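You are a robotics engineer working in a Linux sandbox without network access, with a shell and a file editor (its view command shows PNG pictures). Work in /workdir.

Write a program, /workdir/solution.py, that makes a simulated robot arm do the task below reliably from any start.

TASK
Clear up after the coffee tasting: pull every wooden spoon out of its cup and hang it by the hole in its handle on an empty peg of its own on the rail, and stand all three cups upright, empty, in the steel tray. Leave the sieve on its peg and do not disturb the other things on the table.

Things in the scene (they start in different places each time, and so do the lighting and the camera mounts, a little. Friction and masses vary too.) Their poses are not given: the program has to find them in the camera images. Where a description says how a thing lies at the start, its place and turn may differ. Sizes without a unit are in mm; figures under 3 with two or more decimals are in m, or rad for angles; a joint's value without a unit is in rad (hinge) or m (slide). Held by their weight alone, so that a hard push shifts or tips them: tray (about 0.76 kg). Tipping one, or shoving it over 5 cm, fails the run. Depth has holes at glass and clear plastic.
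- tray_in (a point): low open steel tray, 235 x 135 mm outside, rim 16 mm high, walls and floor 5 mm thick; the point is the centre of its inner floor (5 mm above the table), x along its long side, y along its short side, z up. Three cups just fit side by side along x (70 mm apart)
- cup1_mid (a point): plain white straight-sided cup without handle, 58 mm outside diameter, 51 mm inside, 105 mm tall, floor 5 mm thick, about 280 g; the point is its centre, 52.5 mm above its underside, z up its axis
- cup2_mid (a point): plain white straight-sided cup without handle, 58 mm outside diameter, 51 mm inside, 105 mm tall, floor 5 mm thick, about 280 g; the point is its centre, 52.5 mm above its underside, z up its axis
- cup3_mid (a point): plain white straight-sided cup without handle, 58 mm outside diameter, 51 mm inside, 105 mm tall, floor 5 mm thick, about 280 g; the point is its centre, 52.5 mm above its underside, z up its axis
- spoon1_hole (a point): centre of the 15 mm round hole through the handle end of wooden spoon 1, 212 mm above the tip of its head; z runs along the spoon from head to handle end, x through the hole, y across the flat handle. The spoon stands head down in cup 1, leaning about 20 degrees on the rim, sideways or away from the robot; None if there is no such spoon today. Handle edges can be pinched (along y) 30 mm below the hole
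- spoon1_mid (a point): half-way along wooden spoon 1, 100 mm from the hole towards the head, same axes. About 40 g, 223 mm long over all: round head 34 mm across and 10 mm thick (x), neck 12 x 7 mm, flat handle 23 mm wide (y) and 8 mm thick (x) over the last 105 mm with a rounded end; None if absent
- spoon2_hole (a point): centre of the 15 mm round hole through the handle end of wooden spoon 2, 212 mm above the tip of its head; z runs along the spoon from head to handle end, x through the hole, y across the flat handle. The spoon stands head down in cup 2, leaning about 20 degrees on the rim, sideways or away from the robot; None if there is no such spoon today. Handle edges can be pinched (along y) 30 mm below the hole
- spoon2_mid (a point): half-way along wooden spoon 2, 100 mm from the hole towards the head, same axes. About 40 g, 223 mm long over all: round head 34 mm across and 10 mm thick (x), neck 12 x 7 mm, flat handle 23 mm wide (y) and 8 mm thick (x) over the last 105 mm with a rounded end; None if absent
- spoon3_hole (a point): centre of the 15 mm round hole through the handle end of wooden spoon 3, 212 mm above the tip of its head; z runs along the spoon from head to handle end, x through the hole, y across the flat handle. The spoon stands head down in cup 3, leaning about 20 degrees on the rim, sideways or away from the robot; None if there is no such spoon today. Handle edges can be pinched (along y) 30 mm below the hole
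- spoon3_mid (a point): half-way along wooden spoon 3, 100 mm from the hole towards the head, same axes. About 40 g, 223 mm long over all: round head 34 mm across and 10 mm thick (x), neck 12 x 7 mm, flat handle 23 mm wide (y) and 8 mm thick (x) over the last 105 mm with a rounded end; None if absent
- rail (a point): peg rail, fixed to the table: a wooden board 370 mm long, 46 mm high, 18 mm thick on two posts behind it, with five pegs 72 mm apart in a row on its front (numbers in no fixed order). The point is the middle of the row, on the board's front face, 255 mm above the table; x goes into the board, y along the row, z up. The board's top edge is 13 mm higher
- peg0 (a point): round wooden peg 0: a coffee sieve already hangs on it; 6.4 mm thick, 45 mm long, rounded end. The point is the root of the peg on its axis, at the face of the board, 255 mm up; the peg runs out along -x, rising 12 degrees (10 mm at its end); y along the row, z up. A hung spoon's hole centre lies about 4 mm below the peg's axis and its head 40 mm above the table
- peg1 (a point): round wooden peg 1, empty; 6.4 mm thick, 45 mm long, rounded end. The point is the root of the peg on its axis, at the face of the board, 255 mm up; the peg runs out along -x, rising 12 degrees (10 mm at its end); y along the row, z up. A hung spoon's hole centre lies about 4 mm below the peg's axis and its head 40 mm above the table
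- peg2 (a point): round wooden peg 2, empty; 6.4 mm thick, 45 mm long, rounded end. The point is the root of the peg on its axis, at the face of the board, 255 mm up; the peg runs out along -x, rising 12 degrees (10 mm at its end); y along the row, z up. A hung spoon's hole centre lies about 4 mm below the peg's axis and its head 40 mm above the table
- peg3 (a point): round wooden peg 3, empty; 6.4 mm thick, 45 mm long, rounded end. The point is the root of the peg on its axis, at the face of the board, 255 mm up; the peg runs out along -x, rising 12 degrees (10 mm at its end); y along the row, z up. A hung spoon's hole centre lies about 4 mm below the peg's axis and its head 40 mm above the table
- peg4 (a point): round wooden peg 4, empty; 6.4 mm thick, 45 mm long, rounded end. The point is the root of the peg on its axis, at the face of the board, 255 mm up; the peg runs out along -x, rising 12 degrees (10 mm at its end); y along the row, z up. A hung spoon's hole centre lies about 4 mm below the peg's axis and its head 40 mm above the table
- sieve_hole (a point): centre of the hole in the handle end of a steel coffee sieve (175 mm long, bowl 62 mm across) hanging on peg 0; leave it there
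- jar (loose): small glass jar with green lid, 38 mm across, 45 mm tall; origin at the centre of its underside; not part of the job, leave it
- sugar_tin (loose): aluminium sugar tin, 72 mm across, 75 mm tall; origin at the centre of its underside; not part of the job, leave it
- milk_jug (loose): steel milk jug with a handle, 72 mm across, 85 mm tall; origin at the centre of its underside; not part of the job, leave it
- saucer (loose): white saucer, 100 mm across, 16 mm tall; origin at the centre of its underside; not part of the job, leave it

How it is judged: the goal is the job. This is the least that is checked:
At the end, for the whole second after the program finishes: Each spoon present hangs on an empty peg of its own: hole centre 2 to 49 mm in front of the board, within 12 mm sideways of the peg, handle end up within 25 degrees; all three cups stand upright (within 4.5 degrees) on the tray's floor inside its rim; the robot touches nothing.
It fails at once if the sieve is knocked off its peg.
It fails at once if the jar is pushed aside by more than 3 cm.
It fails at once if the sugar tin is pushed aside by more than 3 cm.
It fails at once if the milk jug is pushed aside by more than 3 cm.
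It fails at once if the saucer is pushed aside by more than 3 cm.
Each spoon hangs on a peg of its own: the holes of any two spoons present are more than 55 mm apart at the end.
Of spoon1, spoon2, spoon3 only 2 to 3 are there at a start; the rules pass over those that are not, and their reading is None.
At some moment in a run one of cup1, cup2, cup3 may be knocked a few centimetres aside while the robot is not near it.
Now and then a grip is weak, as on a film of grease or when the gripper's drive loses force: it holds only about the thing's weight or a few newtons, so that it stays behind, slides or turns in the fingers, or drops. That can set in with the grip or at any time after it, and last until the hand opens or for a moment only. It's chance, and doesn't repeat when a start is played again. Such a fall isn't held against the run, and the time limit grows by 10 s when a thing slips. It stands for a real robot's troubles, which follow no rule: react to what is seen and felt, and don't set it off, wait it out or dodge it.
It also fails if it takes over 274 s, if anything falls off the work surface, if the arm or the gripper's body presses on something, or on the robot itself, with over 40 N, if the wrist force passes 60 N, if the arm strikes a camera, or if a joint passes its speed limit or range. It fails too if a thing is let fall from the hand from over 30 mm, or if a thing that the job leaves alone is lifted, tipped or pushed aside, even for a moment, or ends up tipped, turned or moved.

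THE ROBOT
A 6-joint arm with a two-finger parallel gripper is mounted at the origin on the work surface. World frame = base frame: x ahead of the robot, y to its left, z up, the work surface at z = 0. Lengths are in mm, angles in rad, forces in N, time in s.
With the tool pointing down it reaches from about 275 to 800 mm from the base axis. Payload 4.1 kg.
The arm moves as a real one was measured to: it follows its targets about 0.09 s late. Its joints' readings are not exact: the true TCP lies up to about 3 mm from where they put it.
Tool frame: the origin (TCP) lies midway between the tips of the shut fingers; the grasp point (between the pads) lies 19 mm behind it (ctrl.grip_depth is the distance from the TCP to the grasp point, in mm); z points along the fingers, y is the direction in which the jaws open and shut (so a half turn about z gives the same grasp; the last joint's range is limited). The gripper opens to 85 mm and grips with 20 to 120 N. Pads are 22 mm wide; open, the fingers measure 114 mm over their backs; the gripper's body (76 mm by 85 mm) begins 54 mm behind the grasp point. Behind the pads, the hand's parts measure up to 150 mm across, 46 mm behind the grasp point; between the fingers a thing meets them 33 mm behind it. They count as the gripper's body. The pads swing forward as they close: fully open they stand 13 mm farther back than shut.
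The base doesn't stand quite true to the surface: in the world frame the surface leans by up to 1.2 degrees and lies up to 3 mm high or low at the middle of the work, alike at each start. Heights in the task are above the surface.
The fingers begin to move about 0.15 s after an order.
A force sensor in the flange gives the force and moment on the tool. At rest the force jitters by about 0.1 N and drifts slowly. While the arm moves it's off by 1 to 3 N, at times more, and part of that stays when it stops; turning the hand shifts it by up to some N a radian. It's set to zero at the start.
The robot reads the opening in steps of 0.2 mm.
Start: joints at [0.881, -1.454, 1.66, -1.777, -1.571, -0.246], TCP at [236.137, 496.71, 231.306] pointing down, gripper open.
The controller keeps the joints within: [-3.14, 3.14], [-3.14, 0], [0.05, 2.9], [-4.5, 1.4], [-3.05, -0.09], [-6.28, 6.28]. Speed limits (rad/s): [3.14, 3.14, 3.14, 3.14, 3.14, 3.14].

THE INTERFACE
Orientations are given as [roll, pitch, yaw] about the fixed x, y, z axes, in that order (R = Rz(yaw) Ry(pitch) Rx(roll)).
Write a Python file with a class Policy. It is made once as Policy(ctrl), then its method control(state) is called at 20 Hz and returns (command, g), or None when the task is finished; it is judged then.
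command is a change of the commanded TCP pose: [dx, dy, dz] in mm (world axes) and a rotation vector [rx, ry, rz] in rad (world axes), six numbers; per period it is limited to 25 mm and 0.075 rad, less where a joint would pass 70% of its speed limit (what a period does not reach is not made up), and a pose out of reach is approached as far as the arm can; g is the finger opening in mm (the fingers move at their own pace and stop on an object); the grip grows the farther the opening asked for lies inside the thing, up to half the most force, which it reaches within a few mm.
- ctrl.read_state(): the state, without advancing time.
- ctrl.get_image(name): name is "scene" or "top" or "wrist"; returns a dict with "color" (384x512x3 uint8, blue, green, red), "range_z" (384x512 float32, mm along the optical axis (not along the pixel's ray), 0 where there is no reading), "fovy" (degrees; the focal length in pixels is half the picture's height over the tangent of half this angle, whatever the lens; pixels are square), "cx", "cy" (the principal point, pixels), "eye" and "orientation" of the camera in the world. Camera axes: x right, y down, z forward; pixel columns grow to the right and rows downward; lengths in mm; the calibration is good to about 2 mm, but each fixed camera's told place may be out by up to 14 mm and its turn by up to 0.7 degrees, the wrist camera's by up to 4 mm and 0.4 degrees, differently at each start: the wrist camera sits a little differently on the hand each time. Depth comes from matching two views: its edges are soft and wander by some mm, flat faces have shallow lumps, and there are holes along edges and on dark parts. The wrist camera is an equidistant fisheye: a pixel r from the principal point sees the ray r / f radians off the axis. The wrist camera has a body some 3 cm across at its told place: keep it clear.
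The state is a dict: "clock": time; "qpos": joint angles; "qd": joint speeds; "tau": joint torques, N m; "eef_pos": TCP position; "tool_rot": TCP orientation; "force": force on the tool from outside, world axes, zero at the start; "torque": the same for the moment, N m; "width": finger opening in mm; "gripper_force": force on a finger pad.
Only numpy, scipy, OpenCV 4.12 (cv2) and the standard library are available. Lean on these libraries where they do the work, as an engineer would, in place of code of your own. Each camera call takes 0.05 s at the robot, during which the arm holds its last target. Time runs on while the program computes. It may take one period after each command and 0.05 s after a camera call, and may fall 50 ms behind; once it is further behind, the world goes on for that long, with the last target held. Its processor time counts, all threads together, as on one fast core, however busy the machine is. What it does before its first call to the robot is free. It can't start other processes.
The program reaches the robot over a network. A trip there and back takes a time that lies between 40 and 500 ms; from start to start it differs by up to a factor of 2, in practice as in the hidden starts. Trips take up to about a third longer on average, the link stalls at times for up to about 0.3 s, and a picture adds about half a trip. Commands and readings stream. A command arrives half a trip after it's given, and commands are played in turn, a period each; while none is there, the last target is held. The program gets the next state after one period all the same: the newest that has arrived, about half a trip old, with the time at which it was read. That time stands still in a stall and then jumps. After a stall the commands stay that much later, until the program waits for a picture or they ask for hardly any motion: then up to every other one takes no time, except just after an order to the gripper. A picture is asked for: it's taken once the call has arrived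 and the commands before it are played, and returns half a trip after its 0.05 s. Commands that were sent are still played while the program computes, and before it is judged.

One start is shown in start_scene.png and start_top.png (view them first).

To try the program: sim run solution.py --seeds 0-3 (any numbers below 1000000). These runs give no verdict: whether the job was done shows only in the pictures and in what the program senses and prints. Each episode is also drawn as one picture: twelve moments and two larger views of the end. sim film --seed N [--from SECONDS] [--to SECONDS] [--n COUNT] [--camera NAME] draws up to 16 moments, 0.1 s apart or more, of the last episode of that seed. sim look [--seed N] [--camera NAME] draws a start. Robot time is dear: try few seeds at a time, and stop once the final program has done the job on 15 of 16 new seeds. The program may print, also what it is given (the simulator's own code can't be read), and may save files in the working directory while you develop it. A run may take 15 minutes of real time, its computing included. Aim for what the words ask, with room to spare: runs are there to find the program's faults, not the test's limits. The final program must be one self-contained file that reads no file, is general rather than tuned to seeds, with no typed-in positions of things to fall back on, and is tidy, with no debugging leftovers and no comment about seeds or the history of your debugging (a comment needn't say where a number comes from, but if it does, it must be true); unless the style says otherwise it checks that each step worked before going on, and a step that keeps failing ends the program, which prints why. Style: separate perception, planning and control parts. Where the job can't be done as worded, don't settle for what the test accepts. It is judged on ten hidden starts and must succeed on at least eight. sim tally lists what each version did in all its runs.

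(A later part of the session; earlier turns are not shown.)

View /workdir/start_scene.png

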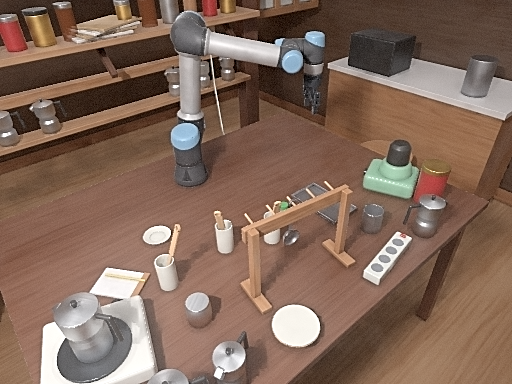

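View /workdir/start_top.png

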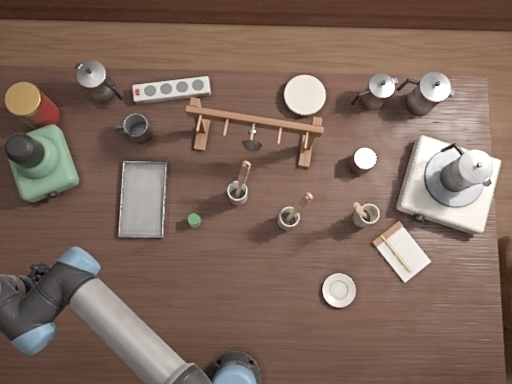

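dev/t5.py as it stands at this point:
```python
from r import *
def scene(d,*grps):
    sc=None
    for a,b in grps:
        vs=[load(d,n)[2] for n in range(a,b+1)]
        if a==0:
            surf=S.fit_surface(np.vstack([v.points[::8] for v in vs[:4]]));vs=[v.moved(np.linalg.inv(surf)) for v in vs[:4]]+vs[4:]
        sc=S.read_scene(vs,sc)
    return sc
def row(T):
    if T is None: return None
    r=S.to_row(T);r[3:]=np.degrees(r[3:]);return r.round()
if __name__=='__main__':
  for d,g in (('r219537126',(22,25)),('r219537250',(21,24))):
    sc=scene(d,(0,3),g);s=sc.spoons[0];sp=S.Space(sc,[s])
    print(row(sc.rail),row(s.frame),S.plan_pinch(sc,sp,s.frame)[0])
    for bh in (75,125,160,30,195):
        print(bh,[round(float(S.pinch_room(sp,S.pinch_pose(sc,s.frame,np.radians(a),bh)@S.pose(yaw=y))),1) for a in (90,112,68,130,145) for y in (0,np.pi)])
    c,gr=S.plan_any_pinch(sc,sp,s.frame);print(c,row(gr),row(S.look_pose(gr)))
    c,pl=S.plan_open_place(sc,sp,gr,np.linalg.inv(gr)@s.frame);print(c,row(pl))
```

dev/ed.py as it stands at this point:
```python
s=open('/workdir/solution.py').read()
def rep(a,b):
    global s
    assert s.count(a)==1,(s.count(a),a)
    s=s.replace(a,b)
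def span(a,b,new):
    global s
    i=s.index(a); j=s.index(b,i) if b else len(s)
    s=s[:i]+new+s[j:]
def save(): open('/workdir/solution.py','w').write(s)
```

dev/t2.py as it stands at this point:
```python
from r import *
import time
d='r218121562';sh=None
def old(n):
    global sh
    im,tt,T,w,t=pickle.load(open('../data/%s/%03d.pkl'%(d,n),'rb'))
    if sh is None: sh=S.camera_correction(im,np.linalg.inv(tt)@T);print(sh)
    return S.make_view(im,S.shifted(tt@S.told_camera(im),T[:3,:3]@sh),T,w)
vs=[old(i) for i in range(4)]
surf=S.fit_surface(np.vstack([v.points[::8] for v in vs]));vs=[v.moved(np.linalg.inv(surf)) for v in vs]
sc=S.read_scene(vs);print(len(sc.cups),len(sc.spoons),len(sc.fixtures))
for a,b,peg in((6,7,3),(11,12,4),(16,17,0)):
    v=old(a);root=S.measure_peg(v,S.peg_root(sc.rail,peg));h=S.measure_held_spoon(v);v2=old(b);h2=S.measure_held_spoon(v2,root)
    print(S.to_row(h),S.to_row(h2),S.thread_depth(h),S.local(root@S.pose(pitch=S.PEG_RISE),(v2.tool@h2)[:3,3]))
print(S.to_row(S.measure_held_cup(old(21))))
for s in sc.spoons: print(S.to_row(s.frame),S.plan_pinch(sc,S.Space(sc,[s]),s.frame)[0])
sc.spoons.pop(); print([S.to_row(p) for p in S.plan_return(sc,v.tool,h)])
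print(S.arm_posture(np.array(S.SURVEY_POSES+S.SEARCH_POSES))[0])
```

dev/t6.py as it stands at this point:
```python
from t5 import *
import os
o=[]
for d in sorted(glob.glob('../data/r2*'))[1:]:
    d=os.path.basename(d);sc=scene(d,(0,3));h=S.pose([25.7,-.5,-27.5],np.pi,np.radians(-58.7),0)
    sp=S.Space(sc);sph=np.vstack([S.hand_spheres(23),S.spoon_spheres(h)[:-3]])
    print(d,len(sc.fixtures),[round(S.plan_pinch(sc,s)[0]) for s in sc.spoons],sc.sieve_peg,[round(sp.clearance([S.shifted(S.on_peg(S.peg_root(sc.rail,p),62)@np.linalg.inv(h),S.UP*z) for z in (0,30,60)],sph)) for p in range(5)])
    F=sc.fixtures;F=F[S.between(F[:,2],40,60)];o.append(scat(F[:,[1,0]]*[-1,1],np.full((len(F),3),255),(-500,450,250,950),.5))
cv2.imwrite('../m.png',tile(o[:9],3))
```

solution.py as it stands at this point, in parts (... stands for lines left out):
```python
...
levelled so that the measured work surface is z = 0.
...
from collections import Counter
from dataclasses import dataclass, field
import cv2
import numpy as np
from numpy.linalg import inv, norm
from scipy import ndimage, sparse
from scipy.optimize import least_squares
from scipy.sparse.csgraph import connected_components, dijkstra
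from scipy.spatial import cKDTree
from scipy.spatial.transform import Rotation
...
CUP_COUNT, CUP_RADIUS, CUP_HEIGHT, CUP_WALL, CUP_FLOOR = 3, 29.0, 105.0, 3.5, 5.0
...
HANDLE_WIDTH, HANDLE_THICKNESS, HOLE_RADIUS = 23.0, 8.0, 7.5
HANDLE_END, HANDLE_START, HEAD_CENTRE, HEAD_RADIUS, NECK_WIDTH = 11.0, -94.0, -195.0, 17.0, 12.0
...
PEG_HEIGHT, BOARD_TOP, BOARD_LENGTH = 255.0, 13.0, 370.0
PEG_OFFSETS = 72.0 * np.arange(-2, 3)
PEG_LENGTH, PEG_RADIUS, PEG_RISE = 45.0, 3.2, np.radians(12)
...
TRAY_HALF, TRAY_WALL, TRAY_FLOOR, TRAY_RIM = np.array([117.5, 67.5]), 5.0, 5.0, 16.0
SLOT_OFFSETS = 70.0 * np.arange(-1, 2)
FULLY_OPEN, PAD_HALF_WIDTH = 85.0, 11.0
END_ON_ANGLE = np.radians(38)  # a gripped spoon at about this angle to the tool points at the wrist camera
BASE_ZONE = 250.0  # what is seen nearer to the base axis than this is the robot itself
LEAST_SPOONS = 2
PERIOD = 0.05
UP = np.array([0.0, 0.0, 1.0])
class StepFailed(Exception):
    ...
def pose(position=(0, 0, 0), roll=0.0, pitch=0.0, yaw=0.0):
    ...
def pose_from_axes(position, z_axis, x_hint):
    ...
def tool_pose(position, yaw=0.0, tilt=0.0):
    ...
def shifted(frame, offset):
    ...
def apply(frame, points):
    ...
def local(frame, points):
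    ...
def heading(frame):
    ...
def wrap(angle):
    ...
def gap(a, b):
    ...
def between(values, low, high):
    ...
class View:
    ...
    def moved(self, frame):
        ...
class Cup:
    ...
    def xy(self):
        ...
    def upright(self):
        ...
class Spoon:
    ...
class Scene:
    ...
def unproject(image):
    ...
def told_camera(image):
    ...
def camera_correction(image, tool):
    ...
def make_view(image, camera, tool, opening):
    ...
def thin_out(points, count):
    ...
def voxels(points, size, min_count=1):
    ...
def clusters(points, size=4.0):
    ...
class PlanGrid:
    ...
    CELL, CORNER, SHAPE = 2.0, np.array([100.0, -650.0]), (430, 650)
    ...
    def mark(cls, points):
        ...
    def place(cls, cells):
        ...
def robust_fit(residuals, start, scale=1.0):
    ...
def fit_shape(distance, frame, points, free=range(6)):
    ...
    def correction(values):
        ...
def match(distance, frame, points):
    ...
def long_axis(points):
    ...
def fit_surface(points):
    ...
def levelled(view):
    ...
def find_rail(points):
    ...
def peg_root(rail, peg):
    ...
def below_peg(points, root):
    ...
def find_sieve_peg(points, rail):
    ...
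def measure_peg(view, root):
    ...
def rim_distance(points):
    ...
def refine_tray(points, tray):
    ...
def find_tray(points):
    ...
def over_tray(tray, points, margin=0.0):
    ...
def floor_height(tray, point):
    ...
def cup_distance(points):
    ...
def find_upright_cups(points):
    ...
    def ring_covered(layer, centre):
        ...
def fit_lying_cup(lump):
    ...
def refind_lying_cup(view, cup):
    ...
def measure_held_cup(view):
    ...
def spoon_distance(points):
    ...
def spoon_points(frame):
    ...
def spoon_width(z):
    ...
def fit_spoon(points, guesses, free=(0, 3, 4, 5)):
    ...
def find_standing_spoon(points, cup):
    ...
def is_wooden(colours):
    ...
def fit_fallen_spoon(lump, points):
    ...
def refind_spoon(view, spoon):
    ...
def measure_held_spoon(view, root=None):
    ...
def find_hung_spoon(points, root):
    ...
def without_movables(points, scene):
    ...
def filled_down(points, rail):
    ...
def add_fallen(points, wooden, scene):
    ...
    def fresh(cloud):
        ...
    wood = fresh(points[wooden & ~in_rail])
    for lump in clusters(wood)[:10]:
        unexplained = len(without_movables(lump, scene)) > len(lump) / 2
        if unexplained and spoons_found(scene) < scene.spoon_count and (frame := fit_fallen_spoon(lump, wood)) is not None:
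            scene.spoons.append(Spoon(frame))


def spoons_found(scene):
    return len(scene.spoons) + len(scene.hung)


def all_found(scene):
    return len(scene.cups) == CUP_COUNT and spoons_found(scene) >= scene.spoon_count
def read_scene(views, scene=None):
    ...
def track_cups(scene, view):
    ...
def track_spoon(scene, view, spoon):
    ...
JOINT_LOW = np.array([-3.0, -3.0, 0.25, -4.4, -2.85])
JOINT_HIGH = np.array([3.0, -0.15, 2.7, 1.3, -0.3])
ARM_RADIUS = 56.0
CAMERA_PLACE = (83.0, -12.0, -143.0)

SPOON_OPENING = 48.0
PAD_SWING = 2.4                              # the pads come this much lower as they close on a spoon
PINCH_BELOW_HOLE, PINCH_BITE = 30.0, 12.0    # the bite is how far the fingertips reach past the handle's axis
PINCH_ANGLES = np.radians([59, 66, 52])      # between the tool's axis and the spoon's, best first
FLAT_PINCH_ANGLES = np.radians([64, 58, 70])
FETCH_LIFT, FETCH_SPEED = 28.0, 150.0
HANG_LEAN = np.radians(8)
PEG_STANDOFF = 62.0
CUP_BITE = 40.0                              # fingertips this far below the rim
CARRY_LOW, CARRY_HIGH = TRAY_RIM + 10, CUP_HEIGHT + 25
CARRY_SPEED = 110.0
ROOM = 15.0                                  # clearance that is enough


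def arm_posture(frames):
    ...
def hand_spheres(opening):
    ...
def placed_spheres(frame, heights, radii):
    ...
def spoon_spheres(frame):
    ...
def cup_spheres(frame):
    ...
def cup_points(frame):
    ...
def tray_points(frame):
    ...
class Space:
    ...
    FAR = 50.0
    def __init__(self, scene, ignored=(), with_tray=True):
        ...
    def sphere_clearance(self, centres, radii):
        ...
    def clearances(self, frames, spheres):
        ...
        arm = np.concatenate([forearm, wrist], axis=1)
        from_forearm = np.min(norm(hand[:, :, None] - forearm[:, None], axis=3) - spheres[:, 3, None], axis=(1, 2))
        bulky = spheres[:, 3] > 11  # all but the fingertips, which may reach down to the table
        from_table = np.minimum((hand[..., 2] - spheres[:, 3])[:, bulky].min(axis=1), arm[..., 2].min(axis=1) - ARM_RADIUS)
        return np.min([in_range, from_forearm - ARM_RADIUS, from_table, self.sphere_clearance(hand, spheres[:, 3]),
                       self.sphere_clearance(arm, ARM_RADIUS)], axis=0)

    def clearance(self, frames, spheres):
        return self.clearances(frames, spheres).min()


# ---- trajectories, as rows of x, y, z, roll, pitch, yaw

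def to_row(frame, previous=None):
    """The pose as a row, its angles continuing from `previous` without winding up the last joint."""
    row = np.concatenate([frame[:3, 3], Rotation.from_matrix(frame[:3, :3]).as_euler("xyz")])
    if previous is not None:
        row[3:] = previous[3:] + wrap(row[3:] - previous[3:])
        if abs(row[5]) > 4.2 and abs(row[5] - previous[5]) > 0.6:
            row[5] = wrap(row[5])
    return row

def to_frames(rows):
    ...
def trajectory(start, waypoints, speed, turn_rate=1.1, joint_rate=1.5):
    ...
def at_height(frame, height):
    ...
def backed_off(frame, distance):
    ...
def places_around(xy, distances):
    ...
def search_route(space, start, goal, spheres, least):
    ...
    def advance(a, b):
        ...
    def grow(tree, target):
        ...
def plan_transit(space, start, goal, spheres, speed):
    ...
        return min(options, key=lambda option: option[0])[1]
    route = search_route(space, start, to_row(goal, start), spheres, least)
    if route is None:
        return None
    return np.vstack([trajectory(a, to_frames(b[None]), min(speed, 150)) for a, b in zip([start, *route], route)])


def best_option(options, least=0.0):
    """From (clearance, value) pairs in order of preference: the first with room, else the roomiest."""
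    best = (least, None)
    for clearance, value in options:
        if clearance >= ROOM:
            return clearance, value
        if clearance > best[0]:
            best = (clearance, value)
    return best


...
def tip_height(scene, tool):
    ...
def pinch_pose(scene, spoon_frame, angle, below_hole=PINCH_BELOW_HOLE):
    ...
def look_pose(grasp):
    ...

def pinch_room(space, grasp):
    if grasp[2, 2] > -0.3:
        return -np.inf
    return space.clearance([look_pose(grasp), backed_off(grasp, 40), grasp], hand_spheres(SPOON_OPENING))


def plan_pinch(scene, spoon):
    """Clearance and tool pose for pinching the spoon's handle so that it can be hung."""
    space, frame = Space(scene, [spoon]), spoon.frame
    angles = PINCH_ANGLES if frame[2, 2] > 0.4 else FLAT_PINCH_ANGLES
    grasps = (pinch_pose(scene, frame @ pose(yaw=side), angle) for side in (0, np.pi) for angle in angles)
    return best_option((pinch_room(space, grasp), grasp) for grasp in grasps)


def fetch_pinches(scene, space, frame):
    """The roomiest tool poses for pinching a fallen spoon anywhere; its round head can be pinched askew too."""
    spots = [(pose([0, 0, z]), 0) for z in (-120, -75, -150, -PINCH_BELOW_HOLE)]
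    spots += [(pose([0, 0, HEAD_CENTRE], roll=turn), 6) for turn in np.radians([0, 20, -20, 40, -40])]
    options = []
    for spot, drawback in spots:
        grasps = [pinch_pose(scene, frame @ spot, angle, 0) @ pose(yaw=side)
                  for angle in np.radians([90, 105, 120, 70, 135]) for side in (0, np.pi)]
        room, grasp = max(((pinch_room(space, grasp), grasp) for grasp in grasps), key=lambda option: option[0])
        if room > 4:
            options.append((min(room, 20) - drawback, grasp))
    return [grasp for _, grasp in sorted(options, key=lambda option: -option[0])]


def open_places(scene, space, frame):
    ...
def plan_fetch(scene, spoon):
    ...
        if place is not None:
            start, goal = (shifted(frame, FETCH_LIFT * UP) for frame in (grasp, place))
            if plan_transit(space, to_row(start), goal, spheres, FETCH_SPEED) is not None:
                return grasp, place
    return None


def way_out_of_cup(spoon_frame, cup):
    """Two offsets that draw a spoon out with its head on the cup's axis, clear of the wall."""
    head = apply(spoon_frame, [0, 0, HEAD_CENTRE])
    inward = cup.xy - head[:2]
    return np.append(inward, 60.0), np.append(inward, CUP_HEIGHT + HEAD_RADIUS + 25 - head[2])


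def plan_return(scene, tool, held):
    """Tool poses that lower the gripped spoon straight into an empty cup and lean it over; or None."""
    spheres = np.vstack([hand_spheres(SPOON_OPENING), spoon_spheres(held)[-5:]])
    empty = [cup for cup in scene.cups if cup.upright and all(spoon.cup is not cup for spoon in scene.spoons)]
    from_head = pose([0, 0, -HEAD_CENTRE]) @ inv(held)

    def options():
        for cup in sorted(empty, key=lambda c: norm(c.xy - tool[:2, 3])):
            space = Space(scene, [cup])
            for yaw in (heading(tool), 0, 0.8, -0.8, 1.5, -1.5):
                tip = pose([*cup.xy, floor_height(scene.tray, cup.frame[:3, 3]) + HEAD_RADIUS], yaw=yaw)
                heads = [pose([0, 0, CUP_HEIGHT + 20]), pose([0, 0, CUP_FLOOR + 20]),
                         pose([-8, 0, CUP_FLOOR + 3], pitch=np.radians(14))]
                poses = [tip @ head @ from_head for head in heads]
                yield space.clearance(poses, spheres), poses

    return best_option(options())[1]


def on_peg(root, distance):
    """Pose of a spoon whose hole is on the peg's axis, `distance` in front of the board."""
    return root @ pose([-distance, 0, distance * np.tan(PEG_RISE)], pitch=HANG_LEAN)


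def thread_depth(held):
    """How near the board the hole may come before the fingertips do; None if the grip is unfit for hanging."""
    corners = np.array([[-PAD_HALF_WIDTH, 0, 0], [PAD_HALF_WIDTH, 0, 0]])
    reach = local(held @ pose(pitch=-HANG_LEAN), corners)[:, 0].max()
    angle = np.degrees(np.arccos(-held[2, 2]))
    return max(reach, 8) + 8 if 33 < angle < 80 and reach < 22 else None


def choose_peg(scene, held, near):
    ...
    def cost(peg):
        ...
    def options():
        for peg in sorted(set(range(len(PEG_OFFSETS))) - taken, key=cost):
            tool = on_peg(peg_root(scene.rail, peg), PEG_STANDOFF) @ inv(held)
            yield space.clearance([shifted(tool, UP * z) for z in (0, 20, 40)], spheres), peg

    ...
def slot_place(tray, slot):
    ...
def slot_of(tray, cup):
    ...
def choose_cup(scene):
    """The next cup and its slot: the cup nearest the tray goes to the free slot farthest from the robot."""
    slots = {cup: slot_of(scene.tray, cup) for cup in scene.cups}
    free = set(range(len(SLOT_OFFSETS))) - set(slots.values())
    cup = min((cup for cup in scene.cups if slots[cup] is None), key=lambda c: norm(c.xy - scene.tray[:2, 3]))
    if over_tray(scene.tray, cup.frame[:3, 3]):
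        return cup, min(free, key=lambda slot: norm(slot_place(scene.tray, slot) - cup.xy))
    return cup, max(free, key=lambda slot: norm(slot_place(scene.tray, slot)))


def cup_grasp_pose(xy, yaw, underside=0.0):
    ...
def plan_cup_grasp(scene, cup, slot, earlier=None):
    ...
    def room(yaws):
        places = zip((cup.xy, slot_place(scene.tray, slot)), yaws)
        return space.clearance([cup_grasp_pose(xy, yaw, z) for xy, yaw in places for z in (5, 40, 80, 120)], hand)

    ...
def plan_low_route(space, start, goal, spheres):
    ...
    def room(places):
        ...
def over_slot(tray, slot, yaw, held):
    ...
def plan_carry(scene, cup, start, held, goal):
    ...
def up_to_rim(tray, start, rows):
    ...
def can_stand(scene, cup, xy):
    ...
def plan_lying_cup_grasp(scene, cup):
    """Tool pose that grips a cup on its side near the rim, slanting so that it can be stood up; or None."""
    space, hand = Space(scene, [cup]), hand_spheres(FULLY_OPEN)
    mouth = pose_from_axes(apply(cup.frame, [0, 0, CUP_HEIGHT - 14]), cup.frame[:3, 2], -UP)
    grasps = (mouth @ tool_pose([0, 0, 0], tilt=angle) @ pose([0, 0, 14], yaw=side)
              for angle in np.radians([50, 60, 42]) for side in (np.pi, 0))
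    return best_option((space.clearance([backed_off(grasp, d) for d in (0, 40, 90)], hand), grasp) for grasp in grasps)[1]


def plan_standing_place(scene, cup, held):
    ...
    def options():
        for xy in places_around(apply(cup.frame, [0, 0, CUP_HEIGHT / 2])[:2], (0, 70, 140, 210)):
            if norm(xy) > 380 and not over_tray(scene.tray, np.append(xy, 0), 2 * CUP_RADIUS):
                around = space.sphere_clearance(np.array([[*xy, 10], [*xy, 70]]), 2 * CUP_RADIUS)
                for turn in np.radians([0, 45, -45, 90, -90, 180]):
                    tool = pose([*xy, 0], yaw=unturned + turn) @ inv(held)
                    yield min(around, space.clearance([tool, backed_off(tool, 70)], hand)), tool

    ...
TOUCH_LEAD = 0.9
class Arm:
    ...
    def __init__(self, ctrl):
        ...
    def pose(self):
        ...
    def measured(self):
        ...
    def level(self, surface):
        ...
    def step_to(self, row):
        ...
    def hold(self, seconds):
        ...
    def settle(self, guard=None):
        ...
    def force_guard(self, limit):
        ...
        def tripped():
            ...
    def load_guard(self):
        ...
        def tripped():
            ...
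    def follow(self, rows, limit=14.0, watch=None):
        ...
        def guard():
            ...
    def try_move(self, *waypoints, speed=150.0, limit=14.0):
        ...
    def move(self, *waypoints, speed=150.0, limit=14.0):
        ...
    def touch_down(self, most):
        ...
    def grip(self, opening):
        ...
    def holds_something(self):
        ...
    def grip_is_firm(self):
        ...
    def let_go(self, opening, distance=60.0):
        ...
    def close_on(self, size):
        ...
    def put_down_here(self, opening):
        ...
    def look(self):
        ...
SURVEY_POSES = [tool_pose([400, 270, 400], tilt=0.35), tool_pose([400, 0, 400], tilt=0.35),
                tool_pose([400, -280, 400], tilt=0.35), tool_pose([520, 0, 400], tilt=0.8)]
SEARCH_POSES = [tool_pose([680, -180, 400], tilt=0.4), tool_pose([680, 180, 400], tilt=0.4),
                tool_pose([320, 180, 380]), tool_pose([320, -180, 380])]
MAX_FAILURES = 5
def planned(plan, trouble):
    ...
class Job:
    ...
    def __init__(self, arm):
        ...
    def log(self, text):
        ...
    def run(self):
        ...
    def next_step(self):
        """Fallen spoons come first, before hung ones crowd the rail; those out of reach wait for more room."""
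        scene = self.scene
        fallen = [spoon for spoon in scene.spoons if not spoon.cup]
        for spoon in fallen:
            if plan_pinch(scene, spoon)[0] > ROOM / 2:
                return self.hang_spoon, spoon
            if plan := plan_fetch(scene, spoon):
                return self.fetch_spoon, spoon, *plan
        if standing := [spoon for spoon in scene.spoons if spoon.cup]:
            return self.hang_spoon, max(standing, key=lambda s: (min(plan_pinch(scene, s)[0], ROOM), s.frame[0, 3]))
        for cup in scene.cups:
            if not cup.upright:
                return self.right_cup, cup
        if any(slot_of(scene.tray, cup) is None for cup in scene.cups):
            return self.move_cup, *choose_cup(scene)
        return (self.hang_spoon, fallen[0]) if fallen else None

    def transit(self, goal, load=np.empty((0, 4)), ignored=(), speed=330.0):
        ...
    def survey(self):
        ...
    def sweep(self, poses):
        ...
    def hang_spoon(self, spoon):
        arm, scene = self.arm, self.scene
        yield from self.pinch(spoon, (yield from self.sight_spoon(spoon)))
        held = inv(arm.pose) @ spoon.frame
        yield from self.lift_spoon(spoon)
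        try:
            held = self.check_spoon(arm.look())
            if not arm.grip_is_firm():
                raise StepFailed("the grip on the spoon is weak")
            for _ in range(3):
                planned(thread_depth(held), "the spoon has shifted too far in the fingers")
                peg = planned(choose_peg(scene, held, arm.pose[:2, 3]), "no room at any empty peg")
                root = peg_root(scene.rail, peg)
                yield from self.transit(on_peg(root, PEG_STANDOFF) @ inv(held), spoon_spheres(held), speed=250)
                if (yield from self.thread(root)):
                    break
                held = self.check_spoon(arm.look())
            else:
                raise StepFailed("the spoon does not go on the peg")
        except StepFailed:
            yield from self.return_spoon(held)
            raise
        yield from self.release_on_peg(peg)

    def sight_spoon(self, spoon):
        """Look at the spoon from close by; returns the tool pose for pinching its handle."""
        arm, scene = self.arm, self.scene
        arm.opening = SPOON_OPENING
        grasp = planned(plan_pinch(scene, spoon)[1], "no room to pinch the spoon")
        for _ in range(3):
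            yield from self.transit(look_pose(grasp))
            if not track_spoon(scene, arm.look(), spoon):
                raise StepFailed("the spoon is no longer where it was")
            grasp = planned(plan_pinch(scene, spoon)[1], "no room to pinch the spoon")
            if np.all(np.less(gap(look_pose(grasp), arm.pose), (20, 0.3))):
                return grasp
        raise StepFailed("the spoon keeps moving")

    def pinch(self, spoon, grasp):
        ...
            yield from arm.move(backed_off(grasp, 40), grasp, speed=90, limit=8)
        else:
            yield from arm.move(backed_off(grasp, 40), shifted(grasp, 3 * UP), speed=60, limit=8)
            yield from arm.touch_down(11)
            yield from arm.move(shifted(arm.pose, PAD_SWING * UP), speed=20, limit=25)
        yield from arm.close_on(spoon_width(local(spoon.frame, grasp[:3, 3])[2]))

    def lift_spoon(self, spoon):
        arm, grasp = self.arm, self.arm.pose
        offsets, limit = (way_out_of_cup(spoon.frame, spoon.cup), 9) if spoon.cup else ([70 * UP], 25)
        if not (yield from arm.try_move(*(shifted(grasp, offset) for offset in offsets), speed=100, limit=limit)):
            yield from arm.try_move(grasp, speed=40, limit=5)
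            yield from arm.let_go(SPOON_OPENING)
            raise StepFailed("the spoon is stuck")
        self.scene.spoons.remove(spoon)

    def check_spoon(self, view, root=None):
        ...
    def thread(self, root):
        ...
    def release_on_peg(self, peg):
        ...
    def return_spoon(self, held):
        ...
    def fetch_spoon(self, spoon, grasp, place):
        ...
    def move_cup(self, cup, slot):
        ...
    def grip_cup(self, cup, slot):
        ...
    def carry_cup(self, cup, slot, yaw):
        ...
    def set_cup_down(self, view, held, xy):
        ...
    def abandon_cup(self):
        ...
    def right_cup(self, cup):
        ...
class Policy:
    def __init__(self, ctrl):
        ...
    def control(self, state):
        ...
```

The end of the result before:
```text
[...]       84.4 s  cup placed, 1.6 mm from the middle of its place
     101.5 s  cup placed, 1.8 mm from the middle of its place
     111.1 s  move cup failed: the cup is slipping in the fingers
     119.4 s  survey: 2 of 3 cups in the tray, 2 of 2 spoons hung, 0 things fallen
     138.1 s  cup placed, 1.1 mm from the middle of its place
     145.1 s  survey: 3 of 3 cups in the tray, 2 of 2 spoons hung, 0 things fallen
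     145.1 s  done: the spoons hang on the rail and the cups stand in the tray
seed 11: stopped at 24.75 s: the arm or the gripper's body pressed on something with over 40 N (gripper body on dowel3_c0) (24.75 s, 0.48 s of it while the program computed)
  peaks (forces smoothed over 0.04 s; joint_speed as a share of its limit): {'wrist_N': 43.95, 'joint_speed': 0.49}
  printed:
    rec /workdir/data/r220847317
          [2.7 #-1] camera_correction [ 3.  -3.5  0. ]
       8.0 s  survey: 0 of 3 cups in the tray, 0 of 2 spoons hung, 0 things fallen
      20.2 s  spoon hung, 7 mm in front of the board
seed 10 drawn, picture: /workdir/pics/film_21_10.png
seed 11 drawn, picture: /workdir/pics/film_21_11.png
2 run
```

```bash
cd /workdir; grep -A12 "seed 11:" o2.txt; grep -B3 "slipping" o2.txt; cd dev; python3 - <<'E'
from t5 import *
d='r220847317';sc=scene(d,(0,3));print(row(sc.rail),sc.sieve_peg,[row(s.frame) for s in sc.spoons],[c.xy for c in sc.cups],[S.plan_pinch(sc,s)[0] for s in sc.spoons])
import os;print(sorted(os.listdir('../data/'+d)))
L=np.array(pickle.load(open('../data/%s/log'%d,'rb')))
print(L[(L[:,0]>19)][::3,:10])
E
```

View /workdir/pics/film_21_11.png

```text
seed 11: stopped at 24.75 s: the arm or the gripper's body pressed on something with over 40 N (gripper body on dowel3_c0) (24.75 s, 0.48 s of it while the program computed)
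  peaks (forces smoothed over 0.04 s; joint_speed as a share of its limit): {'wrist_N': 43.95, 'joint_speed': 0.49}
  printed:
    rec /workdir/data/r220847317
          [2.7 #-1] camera_correction [ 3.  -3.5  0. ]
       8.0 s  survey: 0 of 3 cups in the tray, 0 of 2 spoons hung, 0 things fallen
          [13.7 #5] measure_held_spoon [ 25.8  -0.6 -27.  180.  -59.1   0. ]
          [15.9 #6] measure_held_spoon [ 25.8  -0.6 -27.1 180.  -59.2   0. ]
          [15.9 #6] measure_peg [-0.   2.   0.5]
          [17.8 #7] measure_held_spoon [ 25.9  -0.7 -27.3 180.  -59.1   0. ]
      20.2 s  spoon hung, 7 mm in front of the board
seed 10 drawn, picture: /workdir/pics/film_21_10.png
seed 11 drawn, picture: /workdir/pics/film_21_11.png
      46.8 s  survey: 0 of 3 cups in the tray, 2 of 2 spoons hung, 0 things fallen
          [53.6 #19] measure_held_cup (array([ -3.3,  -0.6,  89.9, 180. ,   0. ,   0. ]), 1.1)
          [53.6 #20] measure_held_cup (array([ -3.2,  -0.7,  89.9, 180. ,   0. ,   0. ]), 1.1)
      57.8 s  move cup failed: the cup is slipping in the fingers
--
     101.5 s  cup placed, 1.8 mm from the middle of its place
          [108.3 #36] measure_held_cup (array([ -1.6,  -0.7,  89.6, 180. ,   0.1,   0. ]), 1.4)
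          [108.3 #37] measure_held_cup (array([ -1.6,  -0.7,  89.7, 180. ,   0.1,   0. ]), 1.3)
     111.1 s  move cup failed: the cup is slipping in the fingers
[624. -29. 255.   0.   0.  -8.] 1 [array([ 549., -214.,  202.,    0.,   23.,  -50.]), array([556., -21., 203.,  -0.,  22.,  29.])] [array([ 443.07, -391.29]), array([ 507.25, -167.43]), array([503.45, -53.72])] [np.float64(14.563503833169968), np.float64(27.56883050287449)]
['000.pkl', '001.pkl', '002.pkl', '003.pkl', '004.pkl', '005.pkl', '006.pkl', '007.pkl', '008.pkl', '009.pkl', 'log']
[[  19.01  620.41   43.48  219.78   -3.4     1.7    -1.66   39.95    0.     40.  ]
 [  19.17  620.4    43.48  219.78   -3.26    1.58   -1.9    39.95    0.     40.  ]
 [  19.32  619.67   43.55  219.99   -2.54    1.77   -1.65   39.95    0.     40.  ]
 [  19.46  611.86   44.59  222.79   -3.51    2.07   -1.94   39.95    0.     40.  ]
 [  19.62  597.49   46.6   228.23   -2.93    1.14   -1.87   39.95    0.     40.  ]
 [  19.77  583.52   48.51  233.41   -2.54    1.02   -2.2    39.95    0.     40.  ]
 [  19.91  570.34   50.33  238.3    -2.46    0.61   -1.87   39.95    0.     40.  ]
 [  20.03  559.07   51.9   242.49   -3.33    1.14   -2.19   39.95    0.     40.  ]
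 [  20.21  551.56   52.95  245.37   -3.35    1.43   -2.09   39.95    0.     40.  ]
 [  20.54  551.24   52.95  245.29   -3.02    1.87   -2.86   39.95    0.     48.  ]
 [  20.68  551.18   52.54  245.25   -3.37    2.19   -2.56   40.46    0.     48.  ]
 [  20.84  549.78   41.52  244.56   -3.38    2.32   -1.53   47.94    0.     48.  ]
 [  20.99  545.48    6.6   242.48   -3.49    2.61   -1.49   47.94    0.     48.  ]
 [  21.14  539.53  -41.17  239.77   -2.45    2.07   -0.49   47.94    0.     48.  ]
 [  21.27  533.99  -84.76  237.23   -1.83    2.85   -0.76   47.94    0.     48.  ]
 [  21.44  527.22 -137.9   234.12   -2.43    2.52   -0.52   47.94    0.     48.  ]
 [  21.58  522.95 -170.8   232.23   -2.49    2.03   -2.07   47.94    0.     48.  ]
 [  21.74  521.36 -182.6   231.51   -2.1     3.44   -1.47   47.94    0.     48.  ]
 [  22.06  521.23 -183.27  231.48   -2.12    4.16   -1.47   47.94    0.     48.  ]
 [  22.21  521.4  -183.37  231.05   -1.99    4.28   -0.85   47.94    0.     48.  ]]
```

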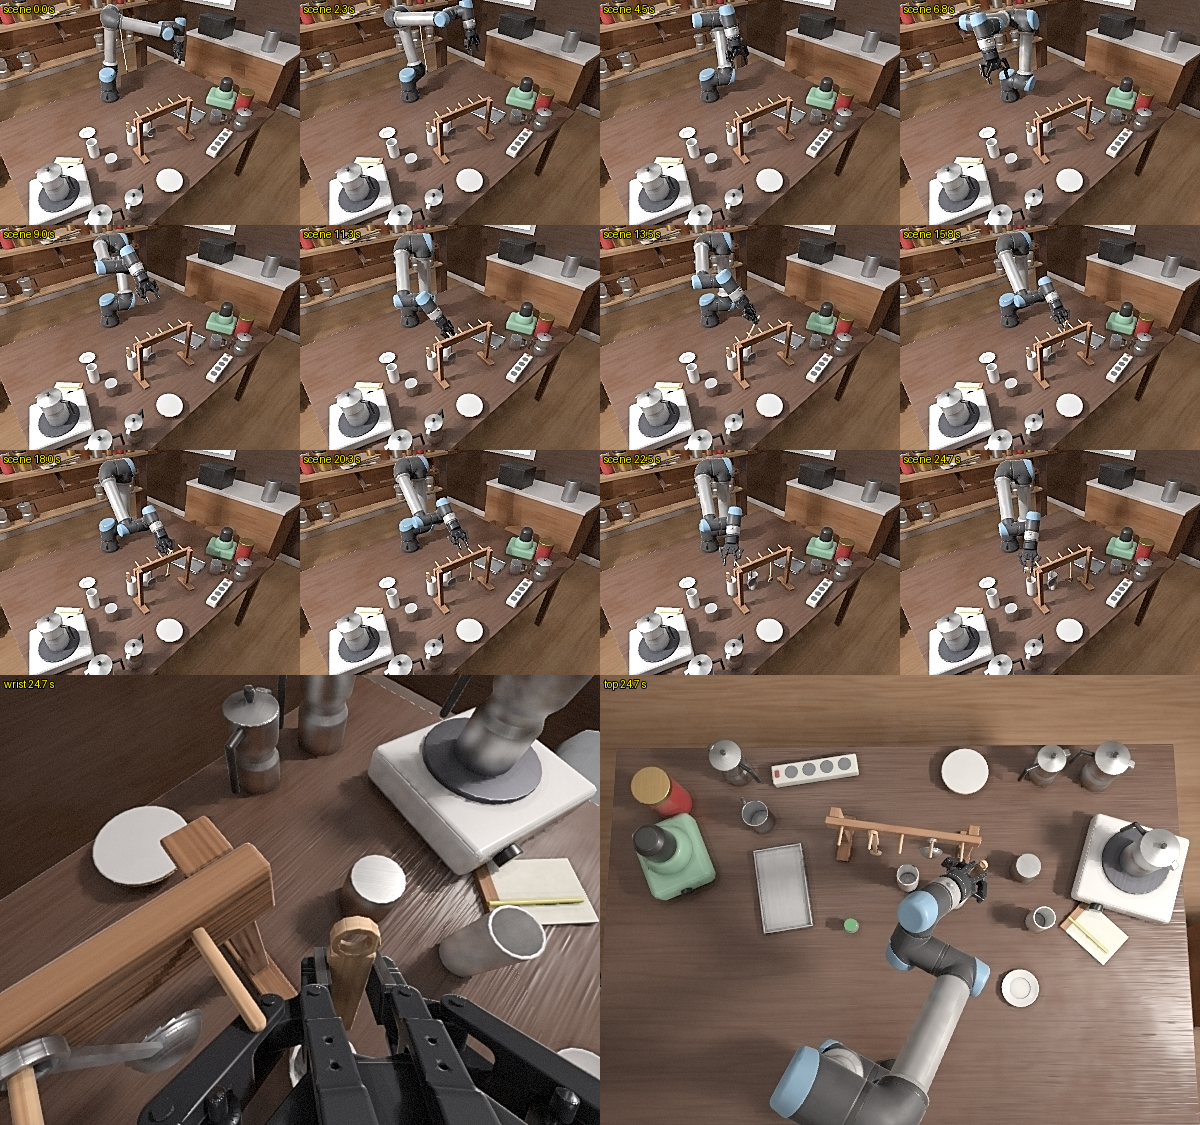

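```bash
cd /workdir/dev; python3 - <<'E'
from ed import *
rep('''    def clearance(self, frames, spheres):
        return self.clearances(frames, spheres).min()
''','''    def clearance(self, frames, spheres):
        return self.clearances(frames, spheres).min()

    def along(self, waypoints, spheres):
        """The least clearance on the straight moves through these tool poses."""
        rows = [to_row(waypoints[0])]
        for frame in waypoints[1:]:
            rows.extend(np.linspace(rows[-1], to_row(frame, rows[-1]), int(norm(frame[:3, 3] - rows[-1][:3]) / 15) + 2)[1:])
        return self.clearance(to_frames(np.array(rows)), spheres)
''')
rep("space.clearance([look_pose(grasp), backed_off(grasp, 40), grasp], hand_spheres(SPOON_OPENING))","space.along([look_pose(grasp), backed_off(grasp, 40), grasp], hand_spheres(SPOON_OPENING))")
span('def way_out_of_cup','def plan_return','')
span('def plan_pinch','def fetch_pinches','''def plan_lift(space, spoon, grasp):
    """Clearance and tool poses for lifting the gripped spoon. One in a cup is straightened as far as
    there is room, and drawn out with its head on the cup's axis, clear of the wall."""
    held = inv(grasp) @ spoon.frame
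    spheres = np.vstack([hand_spheres(HANDLE_WIDTH), spoon_spheres(held)[-6:]])
    if spoon.cup is None:
        poses = [shifted(grasp, 70 * UP)]
        return space.along([grasp, *poses], spheres), poses
    head = apply(spoon.frame, [0, 0, HEAD_CENTRE])
    to_upright = Rotation.align_vectors(UP, spoon.frame[:3, 2])[0]

    def options():
        for share in (1.0, 0.65, 0.3, 0.0):
            turned = pose([0, 0, 0], *(to_upright ** share).as_euler("xyz")) @ shifted(grasp, -head)
            poses = [shifted(turned, [*spoon.cup.xy, z]) for z in (head[2] + 45, CUP_HEIGHT + HEAD_RADIUS + 25)]
            yield space.along([grasp, *poses], spheres), poses

    return best_option(options(), enough=1.5 * ROOM)


def plan_pinch(scene, spoon):
    """Clearance and tool pose for pinching and lifting the spoon by its handle so that it can be hung."""
    space, frame = Space(scene, [spoon]), spoon.frame

    def options():
        for side in (0, np.pi):
            for angle in PINCH_ANGLES if frame[2, 2] > 0.4 else FLAT_PINCH_ANGLES:
                grasp = pinch_pose(scene, frame @ pose(yaw=side), angle)
                room = pinch_room(space, grasp)
                if room > 0:
                    yield min(room, plan_lift(space, spoon, grasp)[0]), grasp

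    return best_option(options())


''')
rep('''def best_option(options, least=0.0):
    """From (clearance, value) pairs in order of preference: the first with room, else the roomiest."""''','''def best_option(options, least=0.0, enough=ROOM):
    """From (clearance, value) pairs in order of preference: the first with enough room, else the
    roomiest. The value is None if none has more than `least`."""''')
rep("if clearance >= ROOM:","if clearance >= enough:")
rep("yield space.clearance(poses, spheres), poses","yield space.along(poses, spheres), poses")
rep('''            tool = on_peg(peg_root(scene.rail, peg), PEG_STANDOFF) @ inv(held)
            yield space.clearance([shifted(tool, UP * z) for z in (0, 20, 40)], spheres), peg
''','''            root = peg_root(scene.rail, peg)
            ready, half_on = (on_peg(root, distance) @ inv(held) for distance in (PEG_STANDOFF, 40))
            yield min(space.along([shifted(ready, 40 * UP), ready, half_on], spheres),
                      space.along([half_on, off_peg(root, half_on)], hand_spheres(SPOON_OPENING))), peg
''')
rep('''def thread_depth''','''def off_peg(root, tool):
    """Where the hand withdraws to after letting go of a spoon."""
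    return shifted(tool, root[:3, :3] @ [-65, 0, 30])


def thread_depth''')
rep('''        arm, scene = self.arm, self.scene
        yield from arm.grip(SPOON_OPENING - 8)
        yield from arm.move(shifted(arm.pose, scene.rail[:3, :3] @ [-70, 0, 25]), speed=100)
        frame = planned(find_hung_spoon(arm.look().points, peg_root(scene.rail, peg)), "the spoon is not on its peg")''','''        arm, scene = self.arm, self.scene
        root = peg_root(scene.rail, peg)
        yield from arm.grip(SPOON_OPENING - 8)
        yield from arm.move(off_peg(root, arm.pose), speed=100)
        frame = planned(find_hung_spoon(arm.look().points, root), "the spoon is not on its peg")''')
rep("HANG_LEAN = np.radians(8)","HANG_LEAN = np.radians(5)")
rep("PEG_STANDOFF = 62.0","PEG_STANDOFF = 60.0")
rep("return space.clearance([cup_grasp_pose(xy, yaw, z) for xy, yaw in places for z in (5, 40, 80, 120)], hand)","return min(space.along([cup_grasp_pose(xy, yaw, z) for z in (5, 130)], hand) for xy, yaw in places)")
rep("(space.clearance([backed_off(grasp, d) for d in (0, 40, 90)], hand), grasp)","(space.along([backed_off(grasp, 90), grasp, shifted(grasp, 40 * UP)], hand), grasp)")
rep("space.clearance([tool, backed_off(tool, 70)], hand)","space.along([shifted(tool, 25 * UP), tool, backed_off(tool, 60)], hand)")
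span('''        yield from self.pinch(spoon, (yield from self.sight_spoon(spoon)))''','''        try:
            held = self.check_spoon(arm.look())''','''        grasp = yield from self.sight_spoon(spoon)
        lift = planned(plan_lift(Space(scene, [spoon]), spoon, grasp)[1], "no room to lift the spoon")
        held = inv(grasp) @ spoon.frame
        yield from self.pinch(spoon, grasp)
        yield from self.lift_spoon(spoon, lift)
''')
span('    def lift_spoon','            yield from arm.try_move(grasp, speed=40','''    def lift_spoon(self, spoon, poses):
        arm, grasp = self.arm, self.arm.pose
        if not (yield from arm.try_move(*poses, speed=100, limit=9 if spoon.cup else 25)):
''')
span('''        if standing := [spoon''','''        return (self.hang_spoon, fallen[0])''','''        standing = {spoon: plan_pinch(scene, spoon) for spoon in scene.spoons if spoon.cup}
        for spoon in sorted(standing, key=lambda s: (-min(standing[s][0], ROOM), -s.frame[0, 3])):
            grasp = standing[spoon][1]
            if grasp is not None and choose_peg(scene, inv(grasp) @ spoon.frame, spoon.cup.xy) is not None:
                return self.hang_spoon, spoon
        for cup in scene.cups:
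            if not cup.upright:
                return self.right_cup, cup
        if choice := choose_cup(scene):
            return self.move_cup, *choice
''')
rep("return (self.hang_spoon, fallen[0]) if fallen else None","return (self.hang_spoon, scene.spoons[0]) if scene.spoons else None")
rep('''"""Fallen spoons come first, before hung ones crowd the rail; those out of reach wait for more room."""''','''"""Spoons come first, fallen ones before hung ones crowd the rail. A spoon that cannot be
        reached or hung yet waits until the empty cups have been cleared away."""''')
rep('''    """The next cup and its slot: the cup nearest the tray goes to the free slot farthest from the robot."""''','''    """The next cup and its slot, or None: the empty cup nearest the tray goes to the farthest free slot."""''')
rep('''    cup = min((cup for cup in scene.cups if slots[cup] is None), key=lambda c: norm(c.xy - scene.tray[:2, 3]))
''','''    waiting = [cup for cup in empty_cups(scene) if slots[cup] is None]
    if not waiting:
        return None
    cup = min(waiting, key=lambda c: norm(c.xy - scene.tray[:2, 3]))
''')
rep('''    empty = [cup for cup in scene.cups if cup.upright and all(spoon.cup is not cup for spoon in scene.spoons)]
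''','')
rep("for cup in sorted(empty, key","for cup in sorted(empty_cups(scene), key")
rep('''def spoons_found''','''def empty_cups(scene):
    return [cup for cup in scene.cups if cup.upright and all(spoon.cup is not cup for spoon in scene.spoons)]


def spoons_found''')
save()
E
cat > t7.py <<'E'
from t5 import *
import os
o=[]
for d,n in (('r220847317',0),('r220847317',4),('r220847317',5),('r220847105',30)):
    im,cam,T,w,t=pickle.load(open('../data/%s/%03d.pkl'%(d,n),'rb'))
    p=S.apply(np.linalg.inv(T)@cam,S.unproject(im)[0]);p=p[(p[:,2]<0)&(abs(p[:,1])>w/2)&(abs(p[:,1])<90)&(abs(p[:,0])<50)];h=S.hand_spheres(w)
    e=np.min(np.linalg.norm(p[:,None]-h[:,:3],axis=2)-h[:,3],axis=1);print(w,np.percentile(e,[50,90,99,100]),p[e.argmax()])
    for ax in ((1,2),(0,2)):
        i=scat(p[::3,ax],cmap(e[None,::3],-5,10)[0],(-90,90,-130,10),2.1)
        for s in h: cv2.circle(i,(int((s[ax[0]]+90)*2.1),int((10-s[2])*2.1)),int(s[3]*2.1),(255,255,255))
        o.append(i)
cv2.imwrite('../m.png',tile(o[::2]+o[1::2],4))
for d in sorted(glob.glob('../data/r2*'))[1:]:
    d=os.path.basename(d);sc=scene(d,(0,3));out=[]
    for s in sc.spoons:
        c,g=S.plan_pinch(sc,s)
        if g is None: out.append(None);continue
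        l=S.plan_lift(S.Space(sc,[s]),s,g);h=np.linalg.inv(g)@s.frame
        out.append((round(c),round(np.degrees(np.arccos(-h[2,2]))),round(np.degrees(np.arccos(min(1,(l[1][1]@h)[2,2])))),S.choose_peg(sc,h,s.cup.xy)))
    print(d,out)
E
python3 t7.py
```

View /workdir/m.png

```text
85.0 [-1.75  2.04  6.18  8.44] [ 12.01 -71.   -86.27]
47.940000000000005 [-1.74  3.12 52.78 65.47] [47.82 86.54 -0.29]
21.59 [-2.52  3.06  7.46 16.45] [ 26.73 -10.8  -30.23]
56.78 [-1.66  2.37  5.28  8.01] [ 12.48 -28.75 -63.87]
r218929618 [(21, 59, 0, 4), (20, 59, 0, 4)]
r218929619 [(19, 59, 0, 0), (20, 59, 0, 0)]
r218929746 [(22, 59, 0, 3), (21, 59, 0, 3)]
r218930035 [(20, 59, 0, 1), (21, 59, 0, 1)]
r219537126 [(19, 59, 8, 2), (20, 59, 0, 2), (21, 59, 0, 2)]
r219537186 [(20, 59, 0, 1), (20, 59, 0, 1)]
r219537250 [(21, 59, 0, 3), (18, 59, 8, 3), (21, 59, 0, 3)]
r219537397 [(21, 59, 0, 0), (21, 59, 0, 0), (7, 52, 0, 0)]
r220091536 [(19, 59, 8, 2), (20, 59, 0, 2), (21, 59, 0, 2)]
r220091537 [(20, 59, 0, 1), (20, 59, 0, 1)]
r220091689 [(21, 59, 0, 0), (21, 59, 0, 0), (7, 52, 0, 0)]
r220091741 [(21, 59, 0, 3), (18, 59, 8, 3), (21, 59, 0, 3)]
r220847099 [(20, 59, 0, 4), (21, 59, 0, 4)]
r220847105 [(21, 59, 0, 3), (18, 59, 8, 3), (21, 59, 0, 3)]
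r220847141 [(20, 59, 0, 1), (20, 59, 0, 1)]
r220847317 [(15, 66, 0, 3), (20, 59, 0, 3)]
```

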